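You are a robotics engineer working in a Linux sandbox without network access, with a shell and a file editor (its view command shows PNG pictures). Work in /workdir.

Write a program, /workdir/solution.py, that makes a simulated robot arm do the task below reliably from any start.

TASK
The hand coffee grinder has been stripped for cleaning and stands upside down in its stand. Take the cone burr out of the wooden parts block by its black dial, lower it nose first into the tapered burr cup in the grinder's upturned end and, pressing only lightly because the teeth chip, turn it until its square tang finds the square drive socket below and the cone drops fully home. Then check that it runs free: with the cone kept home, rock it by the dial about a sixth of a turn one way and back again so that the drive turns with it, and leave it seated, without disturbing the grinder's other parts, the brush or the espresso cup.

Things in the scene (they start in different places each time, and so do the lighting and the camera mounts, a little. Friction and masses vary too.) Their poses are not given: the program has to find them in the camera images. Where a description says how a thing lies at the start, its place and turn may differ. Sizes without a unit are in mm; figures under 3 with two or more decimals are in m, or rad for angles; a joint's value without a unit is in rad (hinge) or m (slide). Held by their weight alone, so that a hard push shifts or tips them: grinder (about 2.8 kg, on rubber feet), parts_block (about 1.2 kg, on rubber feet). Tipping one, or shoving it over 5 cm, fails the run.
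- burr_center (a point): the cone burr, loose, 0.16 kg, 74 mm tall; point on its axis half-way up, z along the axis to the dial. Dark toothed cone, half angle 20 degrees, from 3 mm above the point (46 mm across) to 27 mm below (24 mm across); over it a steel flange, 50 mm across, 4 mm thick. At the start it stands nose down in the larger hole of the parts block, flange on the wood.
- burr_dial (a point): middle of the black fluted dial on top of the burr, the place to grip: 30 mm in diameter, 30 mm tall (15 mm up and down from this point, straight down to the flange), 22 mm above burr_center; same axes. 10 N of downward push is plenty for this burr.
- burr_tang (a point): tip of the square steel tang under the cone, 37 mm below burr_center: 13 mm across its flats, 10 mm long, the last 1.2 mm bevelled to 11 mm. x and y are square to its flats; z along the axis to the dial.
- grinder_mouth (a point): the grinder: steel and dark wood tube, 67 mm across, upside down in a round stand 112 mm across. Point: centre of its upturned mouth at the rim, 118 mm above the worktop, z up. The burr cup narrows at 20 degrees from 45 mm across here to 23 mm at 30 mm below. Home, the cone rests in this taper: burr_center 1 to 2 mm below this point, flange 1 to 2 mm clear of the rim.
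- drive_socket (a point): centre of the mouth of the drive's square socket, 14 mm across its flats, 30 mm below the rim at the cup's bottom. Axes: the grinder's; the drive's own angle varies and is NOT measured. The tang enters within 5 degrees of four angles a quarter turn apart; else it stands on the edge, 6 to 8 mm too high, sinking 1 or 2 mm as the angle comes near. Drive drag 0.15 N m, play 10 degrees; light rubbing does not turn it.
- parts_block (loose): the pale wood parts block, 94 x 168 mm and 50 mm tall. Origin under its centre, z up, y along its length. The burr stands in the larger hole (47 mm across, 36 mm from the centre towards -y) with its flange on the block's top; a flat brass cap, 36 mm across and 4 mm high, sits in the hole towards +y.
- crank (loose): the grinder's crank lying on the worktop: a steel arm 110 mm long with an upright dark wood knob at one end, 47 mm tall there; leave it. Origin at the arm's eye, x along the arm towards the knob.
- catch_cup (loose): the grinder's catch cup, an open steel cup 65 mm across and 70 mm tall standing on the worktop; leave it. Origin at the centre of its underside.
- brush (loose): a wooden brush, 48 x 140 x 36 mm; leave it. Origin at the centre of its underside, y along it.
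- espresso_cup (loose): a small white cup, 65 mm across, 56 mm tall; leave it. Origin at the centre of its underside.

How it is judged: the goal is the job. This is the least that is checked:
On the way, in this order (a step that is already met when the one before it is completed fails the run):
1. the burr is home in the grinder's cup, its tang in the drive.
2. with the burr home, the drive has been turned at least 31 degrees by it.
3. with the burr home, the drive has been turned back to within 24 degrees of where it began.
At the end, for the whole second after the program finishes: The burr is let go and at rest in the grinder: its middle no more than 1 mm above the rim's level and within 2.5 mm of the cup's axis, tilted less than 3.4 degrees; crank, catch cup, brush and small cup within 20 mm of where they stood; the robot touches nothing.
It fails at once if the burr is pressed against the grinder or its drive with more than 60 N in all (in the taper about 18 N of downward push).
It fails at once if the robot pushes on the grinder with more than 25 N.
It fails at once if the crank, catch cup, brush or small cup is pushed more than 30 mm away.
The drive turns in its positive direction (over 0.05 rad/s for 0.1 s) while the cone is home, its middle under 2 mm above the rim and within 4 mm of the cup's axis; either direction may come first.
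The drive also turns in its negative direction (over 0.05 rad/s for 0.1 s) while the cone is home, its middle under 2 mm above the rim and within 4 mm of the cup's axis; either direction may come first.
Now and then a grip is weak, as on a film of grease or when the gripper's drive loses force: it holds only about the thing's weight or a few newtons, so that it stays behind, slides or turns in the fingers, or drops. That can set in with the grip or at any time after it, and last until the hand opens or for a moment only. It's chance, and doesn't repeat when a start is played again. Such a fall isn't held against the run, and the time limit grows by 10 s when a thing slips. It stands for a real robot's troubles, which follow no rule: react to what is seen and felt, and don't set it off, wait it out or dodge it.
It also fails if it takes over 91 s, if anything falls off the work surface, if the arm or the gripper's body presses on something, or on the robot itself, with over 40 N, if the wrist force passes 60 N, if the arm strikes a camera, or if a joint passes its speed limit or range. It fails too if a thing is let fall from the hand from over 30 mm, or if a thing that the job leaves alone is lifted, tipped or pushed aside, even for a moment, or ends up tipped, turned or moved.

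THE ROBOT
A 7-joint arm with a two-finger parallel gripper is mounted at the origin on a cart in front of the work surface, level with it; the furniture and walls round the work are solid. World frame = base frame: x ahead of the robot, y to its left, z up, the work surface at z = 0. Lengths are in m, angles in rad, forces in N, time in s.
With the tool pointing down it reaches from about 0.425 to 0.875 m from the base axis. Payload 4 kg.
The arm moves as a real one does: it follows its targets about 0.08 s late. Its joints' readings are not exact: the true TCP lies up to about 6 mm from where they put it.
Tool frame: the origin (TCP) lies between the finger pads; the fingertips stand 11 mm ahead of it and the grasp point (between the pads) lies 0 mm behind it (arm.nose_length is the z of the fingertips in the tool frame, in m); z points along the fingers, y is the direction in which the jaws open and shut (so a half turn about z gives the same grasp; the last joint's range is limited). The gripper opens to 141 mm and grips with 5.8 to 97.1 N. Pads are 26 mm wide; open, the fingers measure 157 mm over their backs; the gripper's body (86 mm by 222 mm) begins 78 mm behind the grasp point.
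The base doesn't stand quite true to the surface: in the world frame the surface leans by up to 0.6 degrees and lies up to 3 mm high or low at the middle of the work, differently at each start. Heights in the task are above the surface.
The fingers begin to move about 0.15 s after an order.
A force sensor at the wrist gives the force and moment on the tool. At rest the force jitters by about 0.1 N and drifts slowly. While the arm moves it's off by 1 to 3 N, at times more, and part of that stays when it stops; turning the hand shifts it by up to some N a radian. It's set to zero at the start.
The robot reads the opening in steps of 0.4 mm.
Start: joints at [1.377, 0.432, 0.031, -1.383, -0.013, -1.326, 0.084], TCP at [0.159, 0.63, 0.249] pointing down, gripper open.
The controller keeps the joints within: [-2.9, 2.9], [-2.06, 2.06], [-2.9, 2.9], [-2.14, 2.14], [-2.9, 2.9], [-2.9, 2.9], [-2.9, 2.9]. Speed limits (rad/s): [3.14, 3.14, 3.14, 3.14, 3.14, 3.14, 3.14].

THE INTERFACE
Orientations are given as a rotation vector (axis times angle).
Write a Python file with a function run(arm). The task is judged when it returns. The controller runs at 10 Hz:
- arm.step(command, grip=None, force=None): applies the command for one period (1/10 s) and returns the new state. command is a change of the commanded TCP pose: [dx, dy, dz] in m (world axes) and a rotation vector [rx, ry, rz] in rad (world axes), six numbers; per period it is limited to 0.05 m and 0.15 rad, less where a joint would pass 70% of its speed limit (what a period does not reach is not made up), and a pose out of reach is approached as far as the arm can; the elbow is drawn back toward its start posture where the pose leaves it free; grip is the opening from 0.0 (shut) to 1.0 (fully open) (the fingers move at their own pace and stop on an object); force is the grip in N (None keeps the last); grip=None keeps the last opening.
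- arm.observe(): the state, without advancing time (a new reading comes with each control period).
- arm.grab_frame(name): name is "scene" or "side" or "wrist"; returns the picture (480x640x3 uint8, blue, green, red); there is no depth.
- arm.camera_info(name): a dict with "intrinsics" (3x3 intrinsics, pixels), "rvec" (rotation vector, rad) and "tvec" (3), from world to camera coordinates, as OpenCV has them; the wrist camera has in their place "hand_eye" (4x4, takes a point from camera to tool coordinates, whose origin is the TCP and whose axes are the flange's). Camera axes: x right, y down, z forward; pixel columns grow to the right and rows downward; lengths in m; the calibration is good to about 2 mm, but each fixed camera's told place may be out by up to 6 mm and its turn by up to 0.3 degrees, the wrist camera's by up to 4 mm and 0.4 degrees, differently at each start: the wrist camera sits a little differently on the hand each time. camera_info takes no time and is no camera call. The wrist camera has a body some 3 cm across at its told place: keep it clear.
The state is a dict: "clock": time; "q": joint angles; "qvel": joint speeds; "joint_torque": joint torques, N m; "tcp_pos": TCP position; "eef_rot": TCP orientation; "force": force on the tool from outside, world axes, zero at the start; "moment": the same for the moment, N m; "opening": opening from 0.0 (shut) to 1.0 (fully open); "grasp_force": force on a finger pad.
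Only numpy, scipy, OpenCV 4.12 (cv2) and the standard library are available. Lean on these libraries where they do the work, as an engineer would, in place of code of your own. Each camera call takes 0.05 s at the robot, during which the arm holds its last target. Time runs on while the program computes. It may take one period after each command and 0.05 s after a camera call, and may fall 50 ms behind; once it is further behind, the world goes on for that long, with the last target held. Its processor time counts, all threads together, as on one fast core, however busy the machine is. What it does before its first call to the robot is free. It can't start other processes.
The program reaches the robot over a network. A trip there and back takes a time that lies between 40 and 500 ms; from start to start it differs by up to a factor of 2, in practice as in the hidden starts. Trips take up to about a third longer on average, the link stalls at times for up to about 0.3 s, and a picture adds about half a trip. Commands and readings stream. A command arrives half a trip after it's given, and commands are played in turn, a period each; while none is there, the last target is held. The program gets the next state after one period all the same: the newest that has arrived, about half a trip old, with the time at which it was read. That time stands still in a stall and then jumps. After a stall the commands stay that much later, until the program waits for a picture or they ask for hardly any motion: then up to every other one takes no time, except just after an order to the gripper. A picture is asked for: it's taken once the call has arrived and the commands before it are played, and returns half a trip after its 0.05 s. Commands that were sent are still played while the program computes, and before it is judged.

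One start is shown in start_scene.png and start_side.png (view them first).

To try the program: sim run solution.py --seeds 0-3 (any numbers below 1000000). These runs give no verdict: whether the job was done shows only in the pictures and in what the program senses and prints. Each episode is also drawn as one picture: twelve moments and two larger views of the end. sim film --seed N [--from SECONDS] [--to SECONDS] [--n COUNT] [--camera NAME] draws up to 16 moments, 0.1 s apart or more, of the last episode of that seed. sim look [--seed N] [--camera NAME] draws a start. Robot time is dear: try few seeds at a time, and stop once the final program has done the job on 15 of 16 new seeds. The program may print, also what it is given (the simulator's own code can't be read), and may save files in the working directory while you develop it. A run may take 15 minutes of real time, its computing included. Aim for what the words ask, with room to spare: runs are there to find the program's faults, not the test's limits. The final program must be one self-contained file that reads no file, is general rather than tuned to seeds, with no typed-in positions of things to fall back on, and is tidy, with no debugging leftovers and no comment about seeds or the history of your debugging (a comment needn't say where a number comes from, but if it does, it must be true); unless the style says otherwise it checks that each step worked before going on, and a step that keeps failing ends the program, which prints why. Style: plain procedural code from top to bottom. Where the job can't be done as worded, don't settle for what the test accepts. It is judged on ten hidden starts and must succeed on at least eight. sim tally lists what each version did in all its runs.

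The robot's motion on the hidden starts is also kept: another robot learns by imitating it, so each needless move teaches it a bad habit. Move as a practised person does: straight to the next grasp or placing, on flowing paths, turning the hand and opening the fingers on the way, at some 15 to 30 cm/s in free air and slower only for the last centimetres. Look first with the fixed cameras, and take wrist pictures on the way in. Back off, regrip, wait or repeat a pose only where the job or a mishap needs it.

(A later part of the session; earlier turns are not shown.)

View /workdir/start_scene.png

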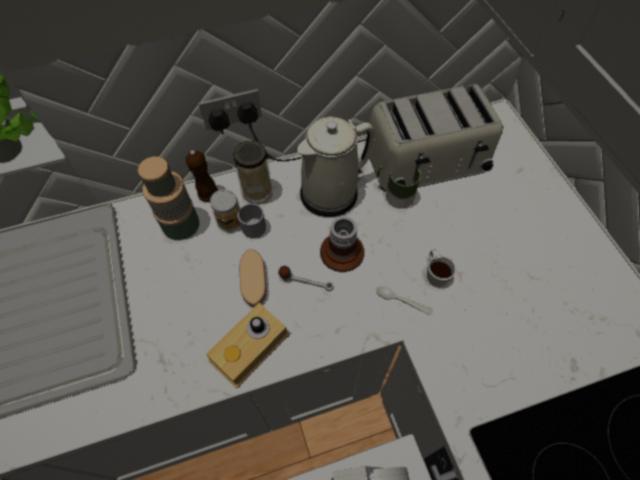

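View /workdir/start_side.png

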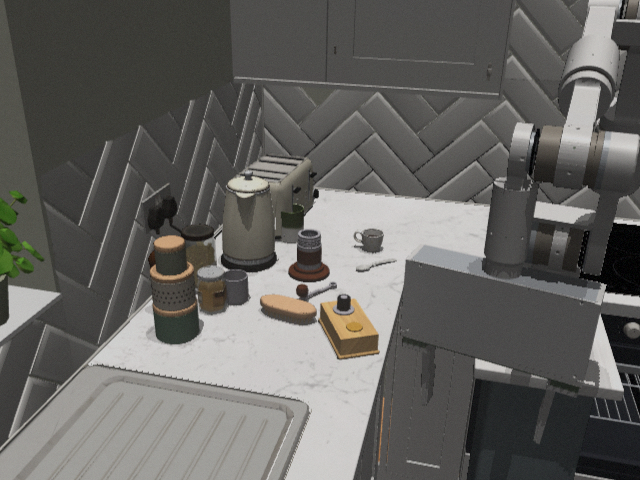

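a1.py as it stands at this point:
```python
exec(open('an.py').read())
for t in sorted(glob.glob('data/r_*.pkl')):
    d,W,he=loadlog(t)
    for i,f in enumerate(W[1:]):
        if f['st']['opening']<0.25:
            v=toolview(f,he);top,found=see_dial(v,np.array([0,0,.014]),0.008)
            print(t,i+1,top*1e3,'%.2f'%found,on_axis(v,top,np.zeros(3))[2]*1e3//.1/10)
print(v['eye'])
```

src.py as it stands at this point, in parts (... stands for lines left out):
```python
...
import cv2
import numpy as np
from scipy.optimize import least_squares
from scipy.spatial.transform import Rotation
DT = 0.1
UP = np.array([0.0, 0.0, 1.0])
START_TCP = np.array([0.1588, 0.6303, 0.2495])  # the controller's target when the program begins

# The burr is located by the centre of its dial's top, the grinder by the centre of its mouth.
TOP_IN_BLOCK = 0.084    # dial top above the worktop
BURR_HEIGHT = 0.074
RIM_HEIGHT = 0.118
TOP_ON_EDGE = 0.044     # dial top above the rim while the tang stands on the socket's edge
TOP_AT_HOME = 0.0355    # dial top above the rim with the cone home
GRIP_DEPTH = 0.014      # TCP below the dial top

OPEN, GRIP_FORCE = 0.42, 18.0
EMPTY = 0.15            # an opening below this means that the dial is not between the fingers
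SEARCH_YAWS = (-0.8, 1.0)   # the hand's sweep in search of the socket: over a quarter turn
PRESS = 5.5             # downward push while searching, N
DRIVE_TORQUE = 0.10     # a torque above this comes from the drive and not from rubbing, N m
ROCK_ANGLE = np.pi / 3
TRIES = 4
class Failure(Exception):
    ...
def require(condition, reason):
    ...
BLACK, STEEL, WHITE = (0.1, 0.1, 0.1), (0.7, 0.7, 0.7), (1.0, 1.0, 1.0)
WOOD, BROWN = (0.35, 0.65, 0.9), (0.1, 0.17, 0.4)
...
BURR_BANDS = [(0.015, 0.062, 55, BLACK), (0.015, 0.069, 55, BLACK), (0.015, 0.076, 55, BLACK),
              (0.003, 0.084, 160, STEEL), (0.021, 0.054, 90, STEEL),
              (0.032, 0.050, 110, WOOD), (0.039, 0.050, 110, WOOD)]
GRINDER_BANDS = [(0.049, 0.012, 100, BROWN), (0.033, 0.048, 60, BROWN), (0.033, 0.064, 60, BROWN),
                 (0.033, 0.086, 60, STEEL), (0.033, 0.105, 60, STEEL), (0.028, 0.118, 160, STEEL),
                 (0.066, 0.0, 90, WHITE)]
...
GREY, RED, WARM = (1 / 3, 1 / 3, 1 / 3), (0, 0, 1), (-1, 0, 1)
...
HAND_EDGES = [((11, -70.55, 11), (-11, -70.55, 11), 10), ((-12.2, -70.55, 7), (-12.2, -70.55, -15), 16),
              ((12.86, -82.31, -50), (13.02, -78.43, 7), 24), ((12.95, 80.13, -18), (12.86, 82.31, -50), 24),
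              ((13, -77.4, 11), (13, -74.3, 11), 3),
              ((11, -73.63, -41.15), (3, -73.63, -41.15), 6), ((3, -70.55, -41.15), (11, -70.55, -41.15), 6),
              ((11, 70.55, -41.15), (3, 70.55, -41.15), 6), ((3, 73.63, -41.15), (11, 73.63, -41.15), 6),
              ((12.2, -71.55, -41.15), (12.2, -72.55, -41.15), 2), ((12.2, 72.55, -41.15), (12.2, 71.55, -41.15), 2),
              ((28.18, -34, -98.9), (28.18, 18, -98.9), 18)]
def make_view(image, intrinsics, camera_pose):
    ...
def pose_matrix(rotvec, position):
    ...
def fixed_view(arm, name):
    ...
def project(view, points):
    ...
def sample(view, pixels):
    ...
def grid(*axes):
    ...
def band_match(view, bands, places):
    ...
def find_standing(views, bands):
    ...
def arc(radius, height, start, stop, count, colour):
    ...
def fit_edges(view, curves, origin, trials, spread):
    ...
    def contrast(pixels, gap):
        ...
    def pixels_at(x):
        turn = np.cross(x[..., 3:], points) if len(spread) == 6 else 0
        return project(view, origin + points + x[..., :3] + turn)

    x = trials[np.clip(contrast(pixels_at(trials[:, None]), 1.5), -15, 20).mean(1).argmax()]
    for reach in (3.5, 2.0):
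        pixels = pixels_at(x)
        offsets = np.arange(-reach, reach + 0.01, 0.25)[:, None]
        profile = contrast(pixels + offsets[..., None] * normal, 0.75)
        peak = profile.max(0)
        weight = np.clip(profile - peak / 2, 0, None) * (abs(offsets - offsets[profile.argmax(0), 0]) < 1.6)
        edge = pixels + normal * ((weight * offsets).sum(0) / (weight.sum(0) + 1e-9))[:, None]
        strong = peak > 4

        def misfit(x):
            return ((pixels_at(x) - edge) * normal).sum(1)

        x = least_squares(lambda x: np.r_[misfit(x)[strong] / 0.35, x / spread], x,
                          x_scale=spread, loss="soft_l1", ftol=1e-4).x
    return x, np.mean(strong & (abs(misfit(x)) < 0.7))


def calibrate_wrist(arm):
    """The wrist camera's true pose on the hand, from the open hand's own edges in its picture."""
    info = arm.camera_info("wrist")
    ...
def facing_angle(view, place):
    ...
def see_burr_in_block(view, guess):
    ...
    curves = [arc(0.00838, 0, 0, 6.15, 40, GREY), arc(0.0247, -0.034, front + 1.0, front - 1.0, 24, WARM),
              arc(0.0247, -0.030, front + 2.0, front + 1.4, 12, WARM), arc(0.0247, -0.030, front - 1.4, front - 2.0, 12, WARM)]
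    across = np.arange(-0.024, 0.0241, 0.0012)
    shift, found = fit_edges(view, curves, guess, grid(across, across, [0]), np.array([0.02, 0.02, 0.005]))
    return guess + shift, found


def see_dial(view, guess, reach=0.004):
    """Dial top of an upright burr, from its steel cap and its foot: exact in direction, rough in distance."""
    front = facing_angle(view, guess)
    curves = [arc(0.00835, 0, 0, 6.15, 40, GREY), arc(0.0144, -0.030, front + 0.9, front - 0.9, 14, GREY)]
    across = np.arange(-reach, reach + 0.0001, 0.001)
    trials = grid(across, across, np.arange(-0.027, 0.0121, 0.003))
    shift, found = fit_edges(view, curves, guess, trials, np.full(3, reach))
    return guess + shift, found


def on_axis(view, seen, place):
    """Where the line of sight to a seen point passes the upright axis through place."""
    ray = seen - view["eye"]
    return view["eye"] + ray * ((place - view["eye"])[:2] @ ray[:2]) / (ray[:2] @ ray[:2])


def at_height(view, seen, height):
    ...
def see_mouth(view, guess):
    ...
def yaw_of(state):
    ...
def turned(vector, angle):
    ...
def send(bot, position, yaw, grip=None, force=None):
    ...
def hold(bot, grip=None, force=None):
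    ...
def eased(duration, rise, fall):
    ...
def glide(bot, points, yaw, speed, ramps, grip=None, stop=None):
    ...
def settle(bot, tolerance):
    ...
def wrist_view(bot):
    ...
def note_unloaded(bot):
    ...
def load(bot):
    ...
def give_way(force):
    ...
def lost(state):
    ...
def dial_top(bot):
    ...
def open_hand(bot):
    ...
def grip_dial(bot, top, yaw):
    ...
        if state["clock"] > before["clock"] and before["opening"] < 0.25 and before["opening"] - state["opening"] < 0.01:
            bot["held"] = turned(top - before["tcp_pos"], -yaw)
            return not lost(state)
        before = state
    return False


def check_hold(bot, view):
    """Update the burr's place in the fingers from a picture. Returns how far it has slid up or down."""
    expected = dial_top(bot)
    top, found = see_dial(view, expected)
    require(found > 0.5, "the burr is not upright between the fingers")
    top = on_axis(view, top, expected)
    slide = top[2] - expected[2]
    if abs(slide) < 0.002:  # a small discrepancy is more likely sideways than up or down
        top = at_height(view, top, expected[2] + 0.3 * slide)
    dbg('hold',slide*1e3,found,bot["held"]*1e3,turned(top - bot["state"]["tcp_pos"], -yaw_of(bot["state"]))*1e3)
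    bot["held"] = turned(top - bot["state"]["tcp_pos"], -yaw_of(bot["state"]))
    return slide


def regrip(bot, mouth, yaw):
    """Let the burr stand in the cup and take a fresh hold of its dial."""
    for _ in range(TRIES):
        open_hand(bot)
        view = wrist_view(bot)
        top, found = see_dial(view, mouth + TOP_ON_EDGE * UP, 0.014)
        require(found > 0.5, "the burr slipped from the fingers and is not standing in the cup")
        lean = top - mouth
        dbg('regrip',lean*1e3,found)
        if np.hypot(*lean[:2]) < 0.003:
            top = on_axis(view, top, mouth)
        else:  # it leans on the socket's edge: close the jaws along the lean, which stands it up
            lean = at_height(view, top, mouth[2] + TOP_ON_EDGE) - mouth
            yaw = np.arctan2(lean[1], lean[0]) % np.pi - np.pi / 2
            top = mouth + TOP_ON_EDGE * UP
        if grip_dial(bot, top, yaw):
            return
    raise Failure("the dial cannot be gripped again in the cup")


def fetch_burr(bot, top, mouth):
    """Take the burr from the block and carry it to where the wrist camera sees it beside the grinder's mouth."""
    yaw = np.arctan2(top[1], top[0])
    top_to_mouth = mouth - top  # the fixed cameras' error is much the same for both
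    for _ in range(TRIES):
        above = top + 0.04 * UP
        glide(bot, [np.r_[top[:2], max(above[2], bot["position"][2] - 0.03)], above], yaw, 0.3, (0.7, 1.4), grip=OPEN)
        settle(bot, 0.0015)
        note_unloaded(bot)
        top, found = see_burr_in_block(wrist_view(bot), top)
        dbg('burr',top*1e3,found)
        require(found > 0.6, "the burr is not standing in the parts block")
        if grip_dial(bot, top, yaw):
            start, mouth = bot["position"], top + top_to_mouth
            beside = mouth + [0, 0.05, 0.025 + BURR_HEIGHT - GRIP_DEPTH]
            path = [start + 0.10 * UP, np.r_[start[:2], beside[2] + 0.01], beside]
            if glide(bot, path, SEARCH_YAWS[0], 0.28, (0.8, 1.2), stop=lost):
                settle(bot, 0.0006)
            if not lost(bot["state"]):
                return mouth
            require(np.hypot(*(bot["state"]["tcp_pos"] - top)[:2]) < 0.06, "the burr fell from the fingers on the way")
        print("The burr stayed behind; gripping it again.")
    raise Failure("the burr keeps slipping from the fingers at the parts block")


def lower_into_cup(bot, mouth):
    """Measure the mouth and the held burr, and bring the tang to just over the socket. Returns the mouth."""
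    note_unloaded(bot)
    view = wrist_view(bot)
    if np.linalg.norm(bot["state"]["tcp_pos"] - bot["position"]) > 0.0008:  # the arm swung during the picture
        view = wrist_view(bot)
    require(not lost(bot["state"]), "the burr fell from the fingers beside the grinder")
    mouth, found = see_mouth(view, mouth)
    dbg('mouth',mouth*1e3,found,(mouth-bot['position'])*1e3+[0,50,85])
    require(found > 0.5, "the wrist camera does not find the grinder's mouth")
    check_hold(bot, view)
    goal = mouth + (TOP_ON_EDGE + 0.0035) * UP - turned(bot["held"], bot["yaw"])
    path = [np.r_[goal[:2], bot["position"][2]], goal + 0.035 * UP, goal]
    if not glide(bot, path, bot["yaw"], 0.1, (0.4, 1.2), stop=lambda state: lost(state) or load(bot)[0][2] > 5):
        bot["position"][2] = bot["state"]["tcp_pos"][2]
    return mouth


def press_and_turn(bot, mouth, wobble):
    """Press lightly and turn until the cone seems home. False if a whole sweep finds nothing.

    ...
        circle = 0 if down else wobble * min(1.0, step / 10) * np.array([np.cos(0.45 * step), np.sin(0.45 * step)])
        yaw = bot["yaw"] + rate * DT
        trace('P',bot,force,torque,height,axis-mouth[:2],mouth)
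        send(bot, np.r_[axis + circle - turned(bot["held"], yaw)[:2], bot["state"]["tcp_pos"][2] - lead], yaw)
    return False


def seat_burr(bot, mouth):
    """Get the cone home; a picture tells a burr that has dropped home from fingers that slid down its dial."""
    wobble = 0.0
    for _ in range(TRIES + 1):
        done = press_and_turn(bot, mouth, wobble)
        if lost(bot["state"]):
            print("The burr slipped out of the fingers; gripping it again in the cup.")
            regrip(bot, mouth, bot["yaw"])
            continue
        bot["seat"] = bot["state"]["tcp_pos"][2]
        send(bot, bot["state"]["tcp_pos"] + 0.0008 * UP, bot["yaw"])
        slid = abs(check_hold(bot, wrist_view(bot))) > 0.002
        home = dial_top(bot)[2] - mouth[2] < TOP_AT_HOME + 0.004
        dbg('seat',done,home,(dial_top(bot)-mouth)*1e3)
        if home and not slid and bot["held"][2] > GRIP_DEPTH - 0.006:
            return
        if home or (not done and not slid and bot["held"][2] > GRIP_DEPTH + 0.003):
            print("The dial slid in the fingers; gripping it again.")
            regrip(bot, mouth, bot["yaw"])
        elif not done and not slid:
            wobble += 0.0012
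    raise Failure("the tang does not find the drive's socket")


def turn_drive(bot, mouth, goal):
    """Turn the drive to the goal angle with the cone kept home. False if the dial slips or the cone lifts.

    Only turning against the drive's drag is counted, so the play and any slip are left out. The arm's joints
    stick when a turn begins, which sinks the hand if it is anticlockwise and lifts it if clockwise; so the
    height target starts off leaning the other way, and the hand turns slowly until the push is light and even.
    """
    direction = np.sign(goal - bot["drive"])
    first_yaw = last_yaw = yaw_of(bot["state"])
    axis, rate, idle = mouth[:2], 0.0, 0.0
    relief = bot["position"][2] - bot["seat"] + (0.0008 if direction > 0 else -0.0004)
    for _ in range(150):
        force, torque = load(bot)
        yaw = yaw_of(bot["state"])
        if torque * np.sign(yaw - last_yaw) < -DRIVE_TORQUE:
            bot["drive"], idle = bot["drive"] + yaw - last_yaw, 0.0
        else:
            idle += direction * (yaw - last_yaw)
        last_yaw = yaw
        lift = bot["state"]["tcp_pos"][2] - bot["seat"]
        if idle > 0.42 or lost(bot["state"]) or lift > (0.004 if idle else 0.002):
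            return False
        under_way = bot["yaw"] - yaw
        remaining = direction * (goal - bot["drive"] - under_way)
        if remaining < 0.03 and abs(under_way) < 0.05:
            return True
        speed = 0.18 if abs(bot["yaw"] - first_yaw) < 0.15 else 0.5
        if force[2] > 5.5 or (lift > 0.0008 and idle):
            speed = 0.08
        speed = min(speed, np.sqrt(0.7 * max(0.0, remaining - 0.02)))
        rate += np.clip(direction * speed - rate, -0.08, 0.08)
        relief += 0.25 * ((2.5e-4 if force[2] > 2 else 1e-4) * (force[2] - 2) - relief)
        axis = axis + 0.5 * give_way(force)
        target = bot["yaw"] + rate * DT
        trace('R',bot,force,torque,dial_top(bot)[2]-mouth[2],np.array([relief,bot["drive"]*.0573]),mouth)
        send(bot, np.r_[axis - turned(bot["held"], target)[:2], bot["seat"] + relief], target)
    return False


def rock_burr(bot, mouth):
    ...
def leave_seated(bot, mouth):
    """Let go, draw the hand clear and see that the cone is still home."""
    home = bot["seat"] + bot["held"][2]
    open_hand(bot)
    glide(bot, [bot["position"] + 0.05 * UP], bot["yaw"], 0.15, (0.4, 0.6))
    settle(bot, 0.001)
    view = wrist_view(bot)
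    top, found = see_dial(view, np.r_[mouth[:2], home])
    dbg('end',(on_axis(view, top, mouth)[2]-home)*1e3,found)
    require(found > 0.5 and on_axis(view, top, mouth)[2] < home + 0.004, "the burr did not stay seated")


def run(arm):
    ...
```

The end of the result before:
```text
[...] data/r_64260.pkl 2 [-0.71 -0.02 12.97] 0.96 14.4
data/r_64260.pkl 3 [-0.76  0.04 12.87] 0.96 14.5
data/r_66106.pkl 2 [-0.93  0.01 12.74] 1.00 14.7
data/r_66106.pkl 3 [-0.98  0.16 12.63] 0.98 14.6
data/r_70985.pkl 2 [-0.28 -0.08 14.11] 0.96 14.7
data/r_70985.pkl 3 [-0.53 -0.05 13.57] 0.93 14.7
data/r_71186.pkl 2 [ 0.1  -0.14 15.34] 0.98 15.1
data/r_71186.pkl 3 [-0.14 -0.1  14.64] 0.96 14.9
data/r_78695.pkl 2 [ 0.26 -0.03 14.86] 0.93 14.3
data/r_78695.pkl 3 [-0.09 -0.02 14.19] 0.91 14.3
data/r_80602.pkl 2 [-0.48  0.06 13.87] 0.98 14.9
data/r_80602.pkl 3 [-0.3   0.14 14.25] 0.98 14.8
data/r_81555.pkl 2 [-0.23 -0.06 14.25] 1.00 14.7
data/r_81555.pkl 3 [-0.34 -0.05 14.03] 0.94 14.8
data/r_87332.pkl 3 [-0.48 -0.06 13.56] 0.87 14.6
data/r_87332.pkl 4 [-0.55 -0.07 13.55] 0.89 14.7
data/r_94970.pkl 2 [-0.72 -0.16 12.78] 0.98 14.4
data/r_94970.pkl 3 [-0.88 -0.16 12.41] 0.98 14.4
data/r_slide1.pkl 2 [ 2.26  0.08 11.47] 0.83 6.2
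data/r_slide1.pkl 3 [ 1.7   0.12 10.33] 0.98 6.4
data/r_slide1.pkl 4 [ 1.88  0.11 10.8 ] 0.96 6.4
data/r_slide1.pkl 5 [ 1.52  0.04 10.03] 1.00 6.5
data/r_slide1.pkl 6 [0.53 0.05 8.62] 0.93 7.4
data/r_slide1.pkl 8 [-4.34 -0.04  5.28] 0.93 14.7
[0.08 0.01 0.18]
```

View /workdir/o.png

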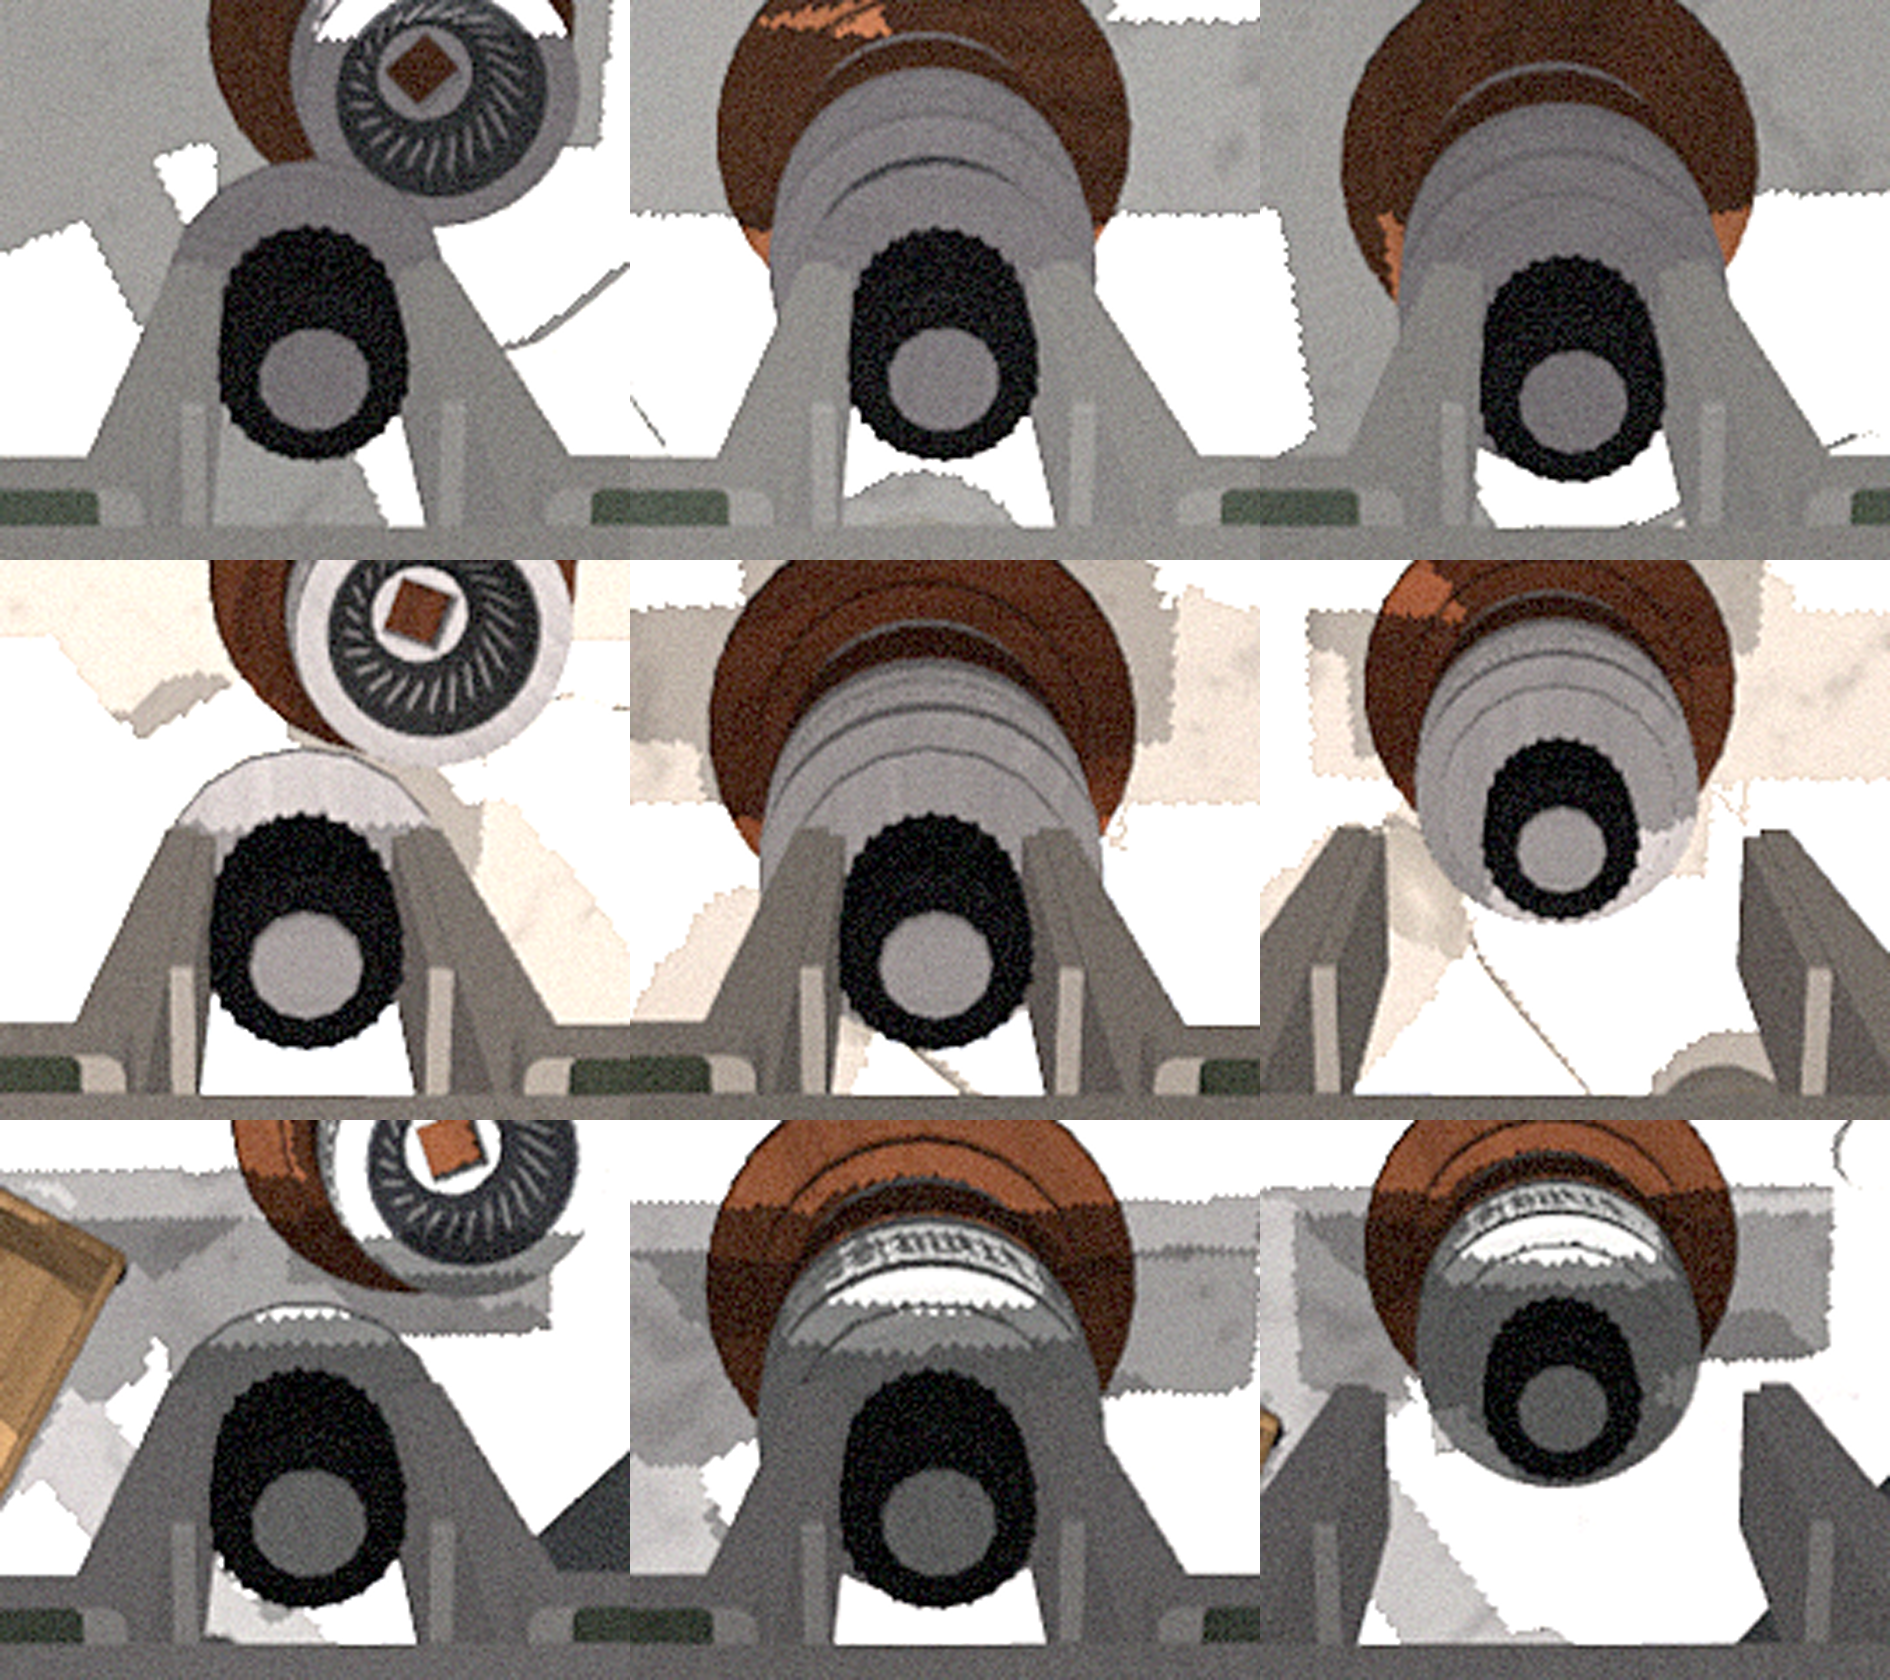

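```bash
cd /workdir && cat > a2.py <<'E'
exec(open('an.py').read())
def see2(view, guess, reach=0.008, fr=0.0146, n=40):
    front = facing_angle(view, guess)
    cap=arc(0.00835, 0, 0, 6.2, 60, GREY)
    across = np.arange(-reach, reach + 0.0001, 0.001)
    s,f0=fit_edges(view,[cap],guess,grid(across,across,np.arange(-0.018, 0.0121, 0.006)),np.full(3,0.02))
    top=guess+s
    tilt=np.arange(-0.15,0.151,0.025)
    x,f=fit_edges(view,[cap,arc(fr, -0.030, front + 1.1, front - 1.1, n, GREY)],top,grid([0],[0],[0],tilt,tilt,[0]),np.array([.01,.01,.01,.1,.1,.001]))
    return top,top+x[:3],x[3:5],f0,f
for t in sorted(glob.glob('data/r_*.pkl')):
    if '57504' in t: continue
    d,W,he=loadlog(t)
    for i,f in enumerate(W[1:]):
        if f['st']['opening']<0.25 or (i==6 and 'slide' in t):
            v=toolview(f,he);t0,top,tilt,f0,f1=see2(v,np.array([0,0,.014]))
            print(t,i+1,t0*1e3,top*1e3,np.degrees(tilt),'%.2f %.2f'%(f0,f1))
E
python a2.py
```

```text
data/r_106004.pkl 2 [-0.22 -0.13 14.91] [-0.28 -0.13 14.76] [-0.01  0.58] 1.00 0.95
data/r_106004.pkl 3 [ 0.12 -0.03 15.54] [-0.07 -0.05 15.12] [0.15 0.96] 1.00 0.97
data/r_60995.pkl 2 [ 0.27 -0.09 15.79] [-0.   -0.11 15.19] [0.22 1.07] 1.00 1.00
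data/r_60995.pkl 3 [ 0.26 -0.03 15.63] [-0.04 -0.06 14.99] [0.34 1.18] 1.00 1.00
data/r_64260.pkl 2 [ 0.2   0.03 14.76] [-0.12  0.02 14.04] [-0.1   1.45] 1.00 0.99
data/r_64260.pkl 3 [ 0.24  0.1  14.85] [-0.1   0.08 14.08] [-0.11  1.55] 1.00 1.00
data/r_66106.pkl 2 [-0.2   0.06 14.2 ] [-0.51  0.03 13.51] [-0.22  1.15] 1.00 0.99
data/r_66106.pkl 3 [-0.02  0.24 14.51] [-0.29  0.23 13.9 ] [-0.45  1.34] 1.00 1.00
data/r_70985.pkl 2 [ 0.84  0.02 16.32] [ 0.46 -0.02 15.48] [-0.09  1.57] 1.00 0.95
data/r_70985.pkl 3 [ 0.66  0.05 15.92] [ 0.25  0.   15.01] [0.   1.67] 1.00 0.97
data/r_71186.pkl 2 [ 0.58 -0.13 16.3 ] [ 0.58 -0.13 16.3 ] [-0. -0.] 1.00 0.80
data/r_71186.pkl 3 [-0. -0. 14.] [ 0.4  -0.1  15.65] [0.42 1.38] 0.75 1.00
data/r_78695.pkl 2 [ 1.01  0.03 16.36] [ 0.59 -0.01 15.43] [0.08 1.49] 1.00 0.99
data/r_78695.pkl 3 [ 0.75  0.05 15.84] [ 0.34  0.   14.93] [0.29 1.58] 1.00 0.99
data/r_80602.pkl 2 [-0.32  0.09 14.2 ] [-0.4   0.08 14.02] [-0.4   0.64] 1.00 0.99
data/r_80602.pkl 3 [-0.17  0.16 14.5 ] [-0.28  0.15 14.25] [-0.31  0.76] 1.00 0.99
data/r_81555.pkl 2 [ 0.05 -0.05 14.88] [-0.09 -0.06 14.53] [0.19 0.87] 1.00 1.00
data/r_81555.pkl 3 [ 0.27  0.01 15.31] [ 0.02 -0.01 14.72] [-0.02  1.25] 1.00 0.99
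data/r_87332.pkl 3 [ 0.  0. 14.] [-0.02 -0.04 14.38] [-0.07  1.51] 0.95 0.98
data/r_87332.pkl 4 [ 0.25 -0.02 15.17] [-0.12 -0.03 14.34] [-0.23  1.47] 0.98 0.98
data/r_94970.pkl 2 [-0.72 -0.16 12.78] [-0.77 -0.17 12.63] [0.2  0.54] 1.00 0.99
data/r_94970.pkl 3 [-0.52 -0.13 13.15] [-0.66 -0.14 12.81] [0.35 0.91] 1.00 0.98
data/r_slide1.pkl 2 [ 0.51 -0.04  7.81] [ 1.01 -0.    8.98] [ 0.   -1.53] 1.00 0.98
data/r_slide1.pkl 3 [0.95 0.07 8.73] [1.11 0.08 9.1 ] [-0.06 -0.41] 1.00 0.99
data/r_slide1.pkl 4 [0.79 0.04 8.51] [1.05 0.06 9.11] [ 0.01 -0.76] 1.00 0.99
data/r_slide1.pkl 5 [ 0.92 -0.    8.74] [1.05 0.   9.04] [ 0.02 -0.18] 1.00 1.00
data/r_slide1.pkl 6 [ 1.28  0.12 10.24] [0.92 0.1  9.4 ] [-0.27  1.42] 1.00 0.98
data/r_slide1.pkl 7 [ 0.37 -2.19  9.42] [ 0.37 -2.19  9.42] [-0. -0.] 1.00 0.81
data/r_slide1.pkl 8 [-3.71 -0.01  6.53] [-4.03 -0.03  5.81] [0.36 1.36] 1.00 1.00
```

```bash
cd /workdir && python - <<'E'
s=open('src.py').read()
def rep(a,b):
    global s
    assert s.count(a)==1,a
    s=s.replace(a,b)
def between(a,b,new):
    global s
    i=s.index(a);j=s.index(b);s=s[:i]+new+s[j:]
rep('''        x = least_squares(lambda x: np.r_[misfit(x)[strong] / 0.35, x / spread], x,
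                          x_scale=spread, loss="soft_l1", ftol=1e-4).x
''','''        x = x + least_squares(lambda change: np.r_[misfit(x + change)[strong] / 0.35, (x + change) / spread],
                              np.zeros(len(x)), x_scale=spread, loss="soft_l1", ftol=1e-4).x
''')
between('def see_dial','def on_axis','''def see_dial(view, guess, reach):
    """Dial top of the burr (exact in direction, rough in distance) and its sideways lean from the tang's tip."""
    front = facing_angle(view, guess)
    cap, foot = arc(0.00835, 0, 0, 6.2, 60, GREY), arc(0.0152, -0.030, front + 1.1, front - 1.1, 40, GREY)
    across = np.arange(-reach, reach + 0.0001, 0.001)
    shift, _ = fit_edges(view, [cap], guess, grid(across, across, [-0.018, -0.009, 0, 0.006]), np.full(3, 0.02))
    tilts = np.arange(-0.25, 0.251, 0.025)
    x, found = fit_edges(view, [cap, foot], guess + shift, grid([0], [0], [0], tilts, tilts, [0]),
                         np.array([0.01, 0.01, 0.01, 0.1, 0.1, 0.001]))
    return guess + shift + x[:3], np.cross(x[3:], BURR_HEIGHT * UP), found


''')
between('def check_hold','def fetch_burr','''def check_hold(bot, view):
    """Update the burr's place in the fingers from a picture. False if it has slid or tilted."""
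    expected = dial_top(bot)
    top, lean, found = see_dial(view, expected, 0.008)
    if found < 0.5:
        return False
    slide = on_axis(view, top, expected)[2] - expected[2]
    firm = abs(slide) < 0.002 and np.linalg.norm(lean) < MAX_LEAN and np.linalg.norm(top - expected) < 0.004
    dbg('hold',firm,slide*1e3,found,'lean',lean*1e3,'raw',(top-expected)*1e3)
    # A small discrepancy is more likely sideways than up or down. A tilted burr is steered by its tang.
    top = at_height(view, top, expected[2] + 0.3 * slide) if firm else top - lean
    bot["held"] = turned(top - bot["state"]["tcp_pos"], -yaw_of(bot["state"]))
    return firm


def regrip(bot, mouth, yaw):
    """Let the burr stand in the cup and take a fresh hold of its dial."""
    for _ in range(TRIES):
        open_hand(bot)
        view = wrist_view(bot)
        top, lean, found = see_dial(view, mouth + TOP_ON_EDGE * UP, 0.014)
        require(found > 0.5, "the burr slipped from the fingers and is not standing in the cup")
        dbg('regrip',(top-mouth)*1e3,lean*1e3,found)
        home = top[2] - mouth[2] < (TOP_AT_HOME + TOP_ON_EDGE) / 2
        top = at_height(view, top, mouth[2] + (TOP_AT_HOME if home else TOP_ON_EDGE))
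        if home:
            mouth[:2] = top[:2]
        elif np.linalg.norm(lean) > MAX_LEAN:  # jaws that close along the lean stand it up
            top, yaw = top - lean, np.arctan2(lean[1], lean[0]) % np.pi - np.pi / 2
        if grip_dial(bot, top, yaw):
            return
    raise Failure("the dial cannot be gripped again in the cup")


''')
rep("GRIP_DEPTH = 0.014      # TCP below the dial top\n","GRIP_DEPTH = 0.014      # TCP below the dial top\nMAX_LEAN = 0.002        # the dial top of an upright burr lies within this of the plumb line through its tang\n")
rep("    check_hold(bot, view)\n    goal","    firm = check_hold(bot, view)\n    goal")
rep('''        bot["position"][2] = bot["state"]["tcp_pos"][2]
    return mouth
''','''        bot["position"][2] = bot["state"]["tcp_pos"][2]
    if not firm:
        print("The burr shifted in the fingers on the way; gripping it again in the cup.")
        settle(bot, 0.001)
        regrip(bot, mouth, bot["yaw"])
    return mouth
''')
between('def seat_burr','def turn_drive','''def seat_burr(bot, mouth):
    """Get the cone home; a picture tells a burr that has dropped home from fingers that slid down its dial."""
    wobble = 0.0
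    for _ in range(TRIES + 1):
        done = press_and_turn(bot, mouth, wobble)
        bot["seat"] = bot["state"]["tcp_pos"][2]
        send(bot, bot["state"]["tcp_pos"] + 0.0008 * UP, bot["yaw"])
        dbg('seat',done,(dial_top(bot)-mouth)*1e3)
        if lost(bot["state"]) or not check_hold(bot, wrist_view(bot)):
            print("The dial slipped in the fingers; gripping it again in the cup.")
            regrip(bot, mouth, bot["yaw"])
        elif done:
            return
        else:
            wobble += 0.0012
    raise Failure("the tang does not find the drive's socket")


''')
rep('''    top, found = see_dial(view, np.r_[mouth[:2], home])
    dbg('end',(on_axis(view, top, mouth)[2]-home)*1e3,found)
    require(found > 0.5 and on_axis(view, top, mouth)[2] < home + 0.004, "the burr did not stay seated")''','''    top, lean, found = see_dial(view, np.r_[mouth[:2], home], 0.004)
    dbg('end',(on_axis(view, top, mouth)[2]-home)*1e3,(top[2]-home)*1e3,lean*1e3,found)
    require(found > 0.5 and on_axis(view, top, mouth)[2] < home + 0.004, "the burr did not stay seated")''')
open('src.py','w').write(s)
E
cat > a3.py <<'E'
exec(open('an.py').read())
import time
for t in sorted(glob.glob('data/r_*.pkl')):
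    if '57504' in t: continue
    d,W,he=loadlog(t)
    for i,f in enumerate(W[2:]):
        v=toolview(f,he);t0=time.process_time()
        far=i==len(W)-3 and f['st']['opening']>.25
        top,lean,fo=see_dial(v,np.array([0,0,-.036 if far else .014]),0.008 if f['st']['opening']<.25 else .014)
        print(t,i+2,'%.2f'%f['st']['opening'],top*1e3,lean*1e3,'%.2f  %.0f ms'%(fo,(time.process_time()-t0)*1e3))
E
python a3.py
```

```text
data/r_106004.pkl 2 0.21 [-0.72 -0.17 13.78] [ 2.36  0.16 -0.  ] 0.98  39 ms
data/r_106004.pkl 3 0.21 [-0.55 -0.09 14.07] [ 2.88 -0.15  0.  ] 0.97  38 ms
data/r_106004.pkl 4 0.42 [ -1.13  -0.06 -38.69] [ 2.26 -0.58  0.  ] 1.00  68 ms
data/r_60995.pkl 2 0.21 [-0.49 -0.15 14.13] [ 2.97 -0.11  0.  ] 0.99  32 ms
data/r_60995.pkl 3 0.21 [-0.52 -0.11 13.94] [ 3.16 -0.32  0.  ] 1.00  32 ms
data/r_60995.pkl 4 0.42 [  0.08  -0.46 -38.53] [ 2.78 -0.66  0.  ] 1.00  53 ms
data/r_64260.pkl 2 0.21 [-0.58 -0.01 13.02] [ 3.5   0.33 -0.  ] 1.00  21 ms
data/r_64260.pkl 3 0.21 [-0.56  0.06 13.06] [ 3.61  0.33 -0.  ] 1.00  29 ms
data/r_64260.pkl 4 0.42 [ -0.63  -0.25 -38.59] [ 3.18 -0.22  0.  ] 1.00  59 ms
data/r_66106.pkl 2 0.21 [-1.   -0.01 12.45] [ 3.12  0.41 -0.  ] 1.00  34 ms
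data/r_66106.pkl 3 0.21 [-0.79  0.19 12.81] [ 3.36  0.74 -0.  ] 1.00  34 ms
data/r_66106.pkl 4 0.42 [ -0.37  -1.55 -32.  ] [ 3.55 -0.58  0.  ] 1.00  63 ms
data/r_70985.pkl 2 0.21 [ 0.03 -0.06 14.54] [ 3.59  0.3  -0.  ] 0.98  32 ms
data/r_70985.pkl 3 0.21 [-0.19 -0.04 14.04] [ 3.77  0.07 -0.  ] 0.99  35 ms
data/r_70985.pkl 4 0.42 [ -1.06  -0.04 -37.88] [ 3.22  0.63 -0.  ] 1.00  62 ms
data/r_71186.pkl 2 0.21 [-0.06 -0.17 14.86] [ 2.79 -0.46  0.  ] 0.99  31 ms
data/r_71186.pkl 3 0.21 [-0.04 -0.12 14.65] [ 3.39 -0.46  0.  ] 1.00  28 ms
data/r_71186.pkl 4 0.42 [ -0.37  -0.26 -36.67] [ 3.14 -0.37  0.  ] 1.00  57 ms
data/r_78695.pkl 2 0.21 [ 0.11 -0.06 14.4 ] [ 3.56 -0.07  0.  ] 1.00  32 ms
data/r_78695.pkl 3 0.21 [-0.13 -0.05 13.9 ] [ 3.68 -0.39  0.  ] 1.00  29 ms
data/r_78695.pkl 4 0.42 [  2.55  -1.83 -36.8 ] [ 3.27 -0.28  0.  ] 1.00  90 ms
data/r_80602.pkl 2 0.21 [-0.84  0.05 13.  ] [ 2.46  0.7  -0.  ] 1.00  83 ms
data/r_80602.pkl 3 0.21 [-0.72  0.12 13.26] [ 2.64  0.59 -0.  ] 1.00  43 ms
data/r_80602.pkl 4 0.42 [ -0.46   0.69 -39.  ] [ 2.22  0.41 -0.  ] 1.00  55 ms
data/r_81555.pkl 2 0.21 [-0.51 -0.08 13.55] [ 2.78 -0.01  0.  ] 1.00  40 ms
data/r_81555.pkl 3 0.21 [-0.44 -0.05 13.67] [ 3.22  0.24 -0.  ] 1.00  39 ms
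data/r_81555.pkl 4 0.42 [ -1.36   0.04 -38.94] [ 2.22  0.43 -0.  ] 1.00  59 ms
data/r_87332.pkl 2 0.42 [-12.84 -10.7   16.45] [-6.06 -7.09  0.  ] 0.14  62 ms
data/r_87332.pkl 3 0.21 [-0.47 -0.05 13.4 ] [ 3.6   0.31 -0.  ] 0.99  33 ms
data/r_87332.pkl 4 0.21 [-0.57 -0.05 13.35] [ 3.55  0.43 -0.  ] 0.99  35 ms
data/r_87332.pkl 5 0.42 [ -2.11   0.44 -41.34] [ 1.72  0.88 -0.  ] 0.96  55 ms
data/r_94970.pkl 2 0.21 [-1.2  -0.21 11.64] [ 2.32  0.02 -0.  ] 1.00  34 ms
data/r_94970.pkl 3 0.21 [-1.11 -0.19 11.76] [ 2.76 -0.18  0.  ] 1.00  34 ms
data/r_94970.pkl 4 0.42 [ -1.28  -0.34 -40.29] [ 2.44 -0.18  0.  ] 1.00  67 ms
data/r_slide1.pkl 2 0.21 [ 0.58 -0.04  7.98] [-0.4   0.23  0.  ] 0.99  34 ms
data/r_slide1.pkl 3 0.21 [0.71 0.05 8.15] [ 1.07  0.32 -0.  ] 1.00  35 ms
data/r_slide1.pkl 4 0.21 [0.6  0.03 8.07] [ 0.61  0.25 -0.  ] 1.00  36 ms
data/r_slide1.pkl 5 0.21 [ 0.61 -0.03  8.  ] [ 1.35  0.2  -0.  ] 1.00  36 ms
data/r_slide1.pkl 6 0.21 [0.49 0.06 8.38] [ 3.45  0.59 -0.  ] 0.99  35 ms
data/r_slide1.pkl 7 0.42 [-0.3  -2.27  7.86] [ 2.93  0.13 -0.  ] 1.00  71 ms
data/r_slide1.pkl 8 0.21 [-4.49 -0.07  4.78] [ 3.38 -0.38  0.  ] 1.00  36 ms
```

```bash
cd /workdir && sed -i 's/arc(0.00835, 0, 0, 6.2, 60, GREY), arc(0.0152,/arc(0.00839, 0, 0, 6.2, 60, GREY), arc(0.0141,/' src.py && python a3.py
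```

```text
data/r_106004.pkl 2 0.21 [-0.2  -0.12 14.97] [-0.89 -0.13  0.  ] 0.92  36 ms
data/r_106004.pkl 3 0.21 [ 0.02 -0.03 15.34] [-0.38 -0.44  0.  ] 0.95  35 ms
data/r_106004.pkl 4 0.42 [ -0.72  -0.02 -37.52] [-1.   -0.73  0.  ] 0.96  65 ms
data/r_60995.pkl 2 0.21 [ 0.11 -0.1  15.46] [-0.25 -0.45  0.  ] 0.98  38 ms
data/r_60995.pkl 3 0.21 [ 0.07 -0.05 15.24] [-0.08 -0.68  0.  ] 0.97  35 ms
data/r_60995.pkl 4 0.42 [  0.54  -0.42 -37.2 ] [-0.46 -0.86  0.  ] 1.00  61 ms
data/r_64260.pkl 2 0.21 [-0.05  0.02 14.22] [ 0.26  0.06 -0.  ] 0.97  39 ms
data/r_64260.pkl 3 0.21 [-0.03  0.09 14.24] [ 0.39  0.07 -0.  ] 0.97  38 ms
data/r_64260.pkl 4 0.42 [ -0.2   -0.22 -37.35] [-0.07 -0.41  0.  ] 0.98  56 ms
data/r_66106.pkl 2 0.21 [-0.4   0.04 13.78] [-0.13  0.21  0.  ] 0.98  40 ms
data/r_66106.pkl 3 0.21 [-0.2   0.23 14.12] [ 0.18  0.38 -0.  ] 0.98  22 ms
data/r_66106.pkl 4 0.42 [  0.06  -1.5  -30.82] [ 0.28 -0.59  0.  ] 0.97  49 ms
data/r_70985.pkl 2 0.21 [ 0.52 -0.01 15.64] [ 0.46 -0.1   0.  ] 0.93  21 ms
data/r_70985.pkl 3 0.21 [ 0.3   0.01 15.13] [ 0.55 -0.14  0.  ] 0.94  36 ms
data/r_70985.pkl 4 0.42 [ -0.71  -0.01 -36.88] [-0.06  0.2   0.  ] 0.98  47 ms
data/r_71186.pkl 2 0.21 [ 0.44 -0.14 15.99] [-0.42 -0.64  0.  ] 0.96  23 ms
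data/r_71186.pkl 3 0.21 [ 0.48 -0.09 15.84] [ 0.15 -0.65  0.  ] 0.96  21 ms
data/r_71186.pkl 4 0.42 [  0.02  -0.23 -35.52] [-0.18 -0.56  0.  ] 0.99  49 ms
data/r_78695.pkl 2 0.21 [ 0.67 -0.   15.63] [ 0.29 -0.25  0.  ] 0.99  29 ms
data/r_78695.pkl 3 0.21 [ 0.4   0.01 15.09] [ 0.43 -0.59  0.  ] 0.97  28 ms
data/r_78695.pkl 4 0.42 [  2.91  -1.78 -35.73] [ 0.  -0.7  0. ] 0.98  56 ms
data/r_80602.pkl 2 0.21 [-0.34  0.09 14.15] [-0.78  0.41  0.  ] 0.96  33 ms
data/r_80602.pkl 3 0.21 [-0.21  0.16 14.41] [-0.61  0.28  0.  ] 0.98  31 ms
data/r_80602.pkl 4 0.42 [ -0.05   0.72 -37.78] [-1.06  0.11  0.  ] 1.00  59 ms
data/r_81555.pkl 2 0.21 [-0.06 -0.06 14.64] [-0.49 -0.38  0.  ] 0.96  35 ms
data/r_81555.pkl 3 0.21 [ 0.08 -0.01 14.89] [ 0.03 -0.02  0.  ] 0.96  36 ms
data/r_81555.pkl 4 0.42 [ -1.     0.06 -37.84] [-1.05  0.11  0.  ] 0.99  63 ms
data/r_87332.pkl 2 0.42 [-12.24 -10.81  17.69] [-9.   -8.93  0.  ] 0.16  65 ms
data/r_87332.pkl 3 0.21 [ 0.03 -0.03 14.51] [ 0.33  0.1  -0.  ] 0.97  34 ms
data/r_87332.pkl 4 0.21 [-0.06 -0.03 14.48] [ 0.28  0.31 -0.  ] 0.95  32 ms
data/r_87332.pkl 5 0.42 [ -1.78   0.45 -40.41] [-1.55  0.69  0.  ] 0.96  57 ms
data/r_94970.pkl 2 0.21 [-0.73 -0.16 12.76] [-0.92 -0.36  0.  ] 0.97  34 ms
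data/r_94970.pkl 3 0.21 [-0.63 -0.14 12.9 ] [-0.41 -0.53  0.  ] 0.96  32 ms
data/r_94970.pkl 4 0.42 [ -0.95  -0.31 -39.25] [-0.83 -0.48  0.  ] 0.98  63 ms
data/r_slide1.pkl 2 0.21 [ 1.06 -0.    9.1 ] [-3.56 -0.1   0.  ] 0.97  34 ms
data/r_slide1.pkl 3 0.21 [1.16 0.09 9.22] [-2.12 -0.02  0.  ] 0.97  35 ms
data/r_slide1.pkl 4 0.21 [1.08 0.06 9.19] [-2.58 -0.11  0.  ] 0.97  31 ms
data/r_slide1.pkl 5 0.21 [1.11 0.01 9.19] [-1.84 -0.14  0.  ] 0.97  33 ms
data/r_slide1.pkl 6 0.21 [0.97 0.1  9.52] [ 0.23  0.23 -0.  ] 0.95  35 ms
data/r_slide1.pkl 7 0.42 [ 0.19 -2.21  9.03] [-0.32 -0.21  0.  ] 0.98  65 ms
data/r_slide1.pkl 8 0.21 [-3.97 -0.03  5.98] [ 0.11 -0.6   0.  ] 0.99  32 ms
```

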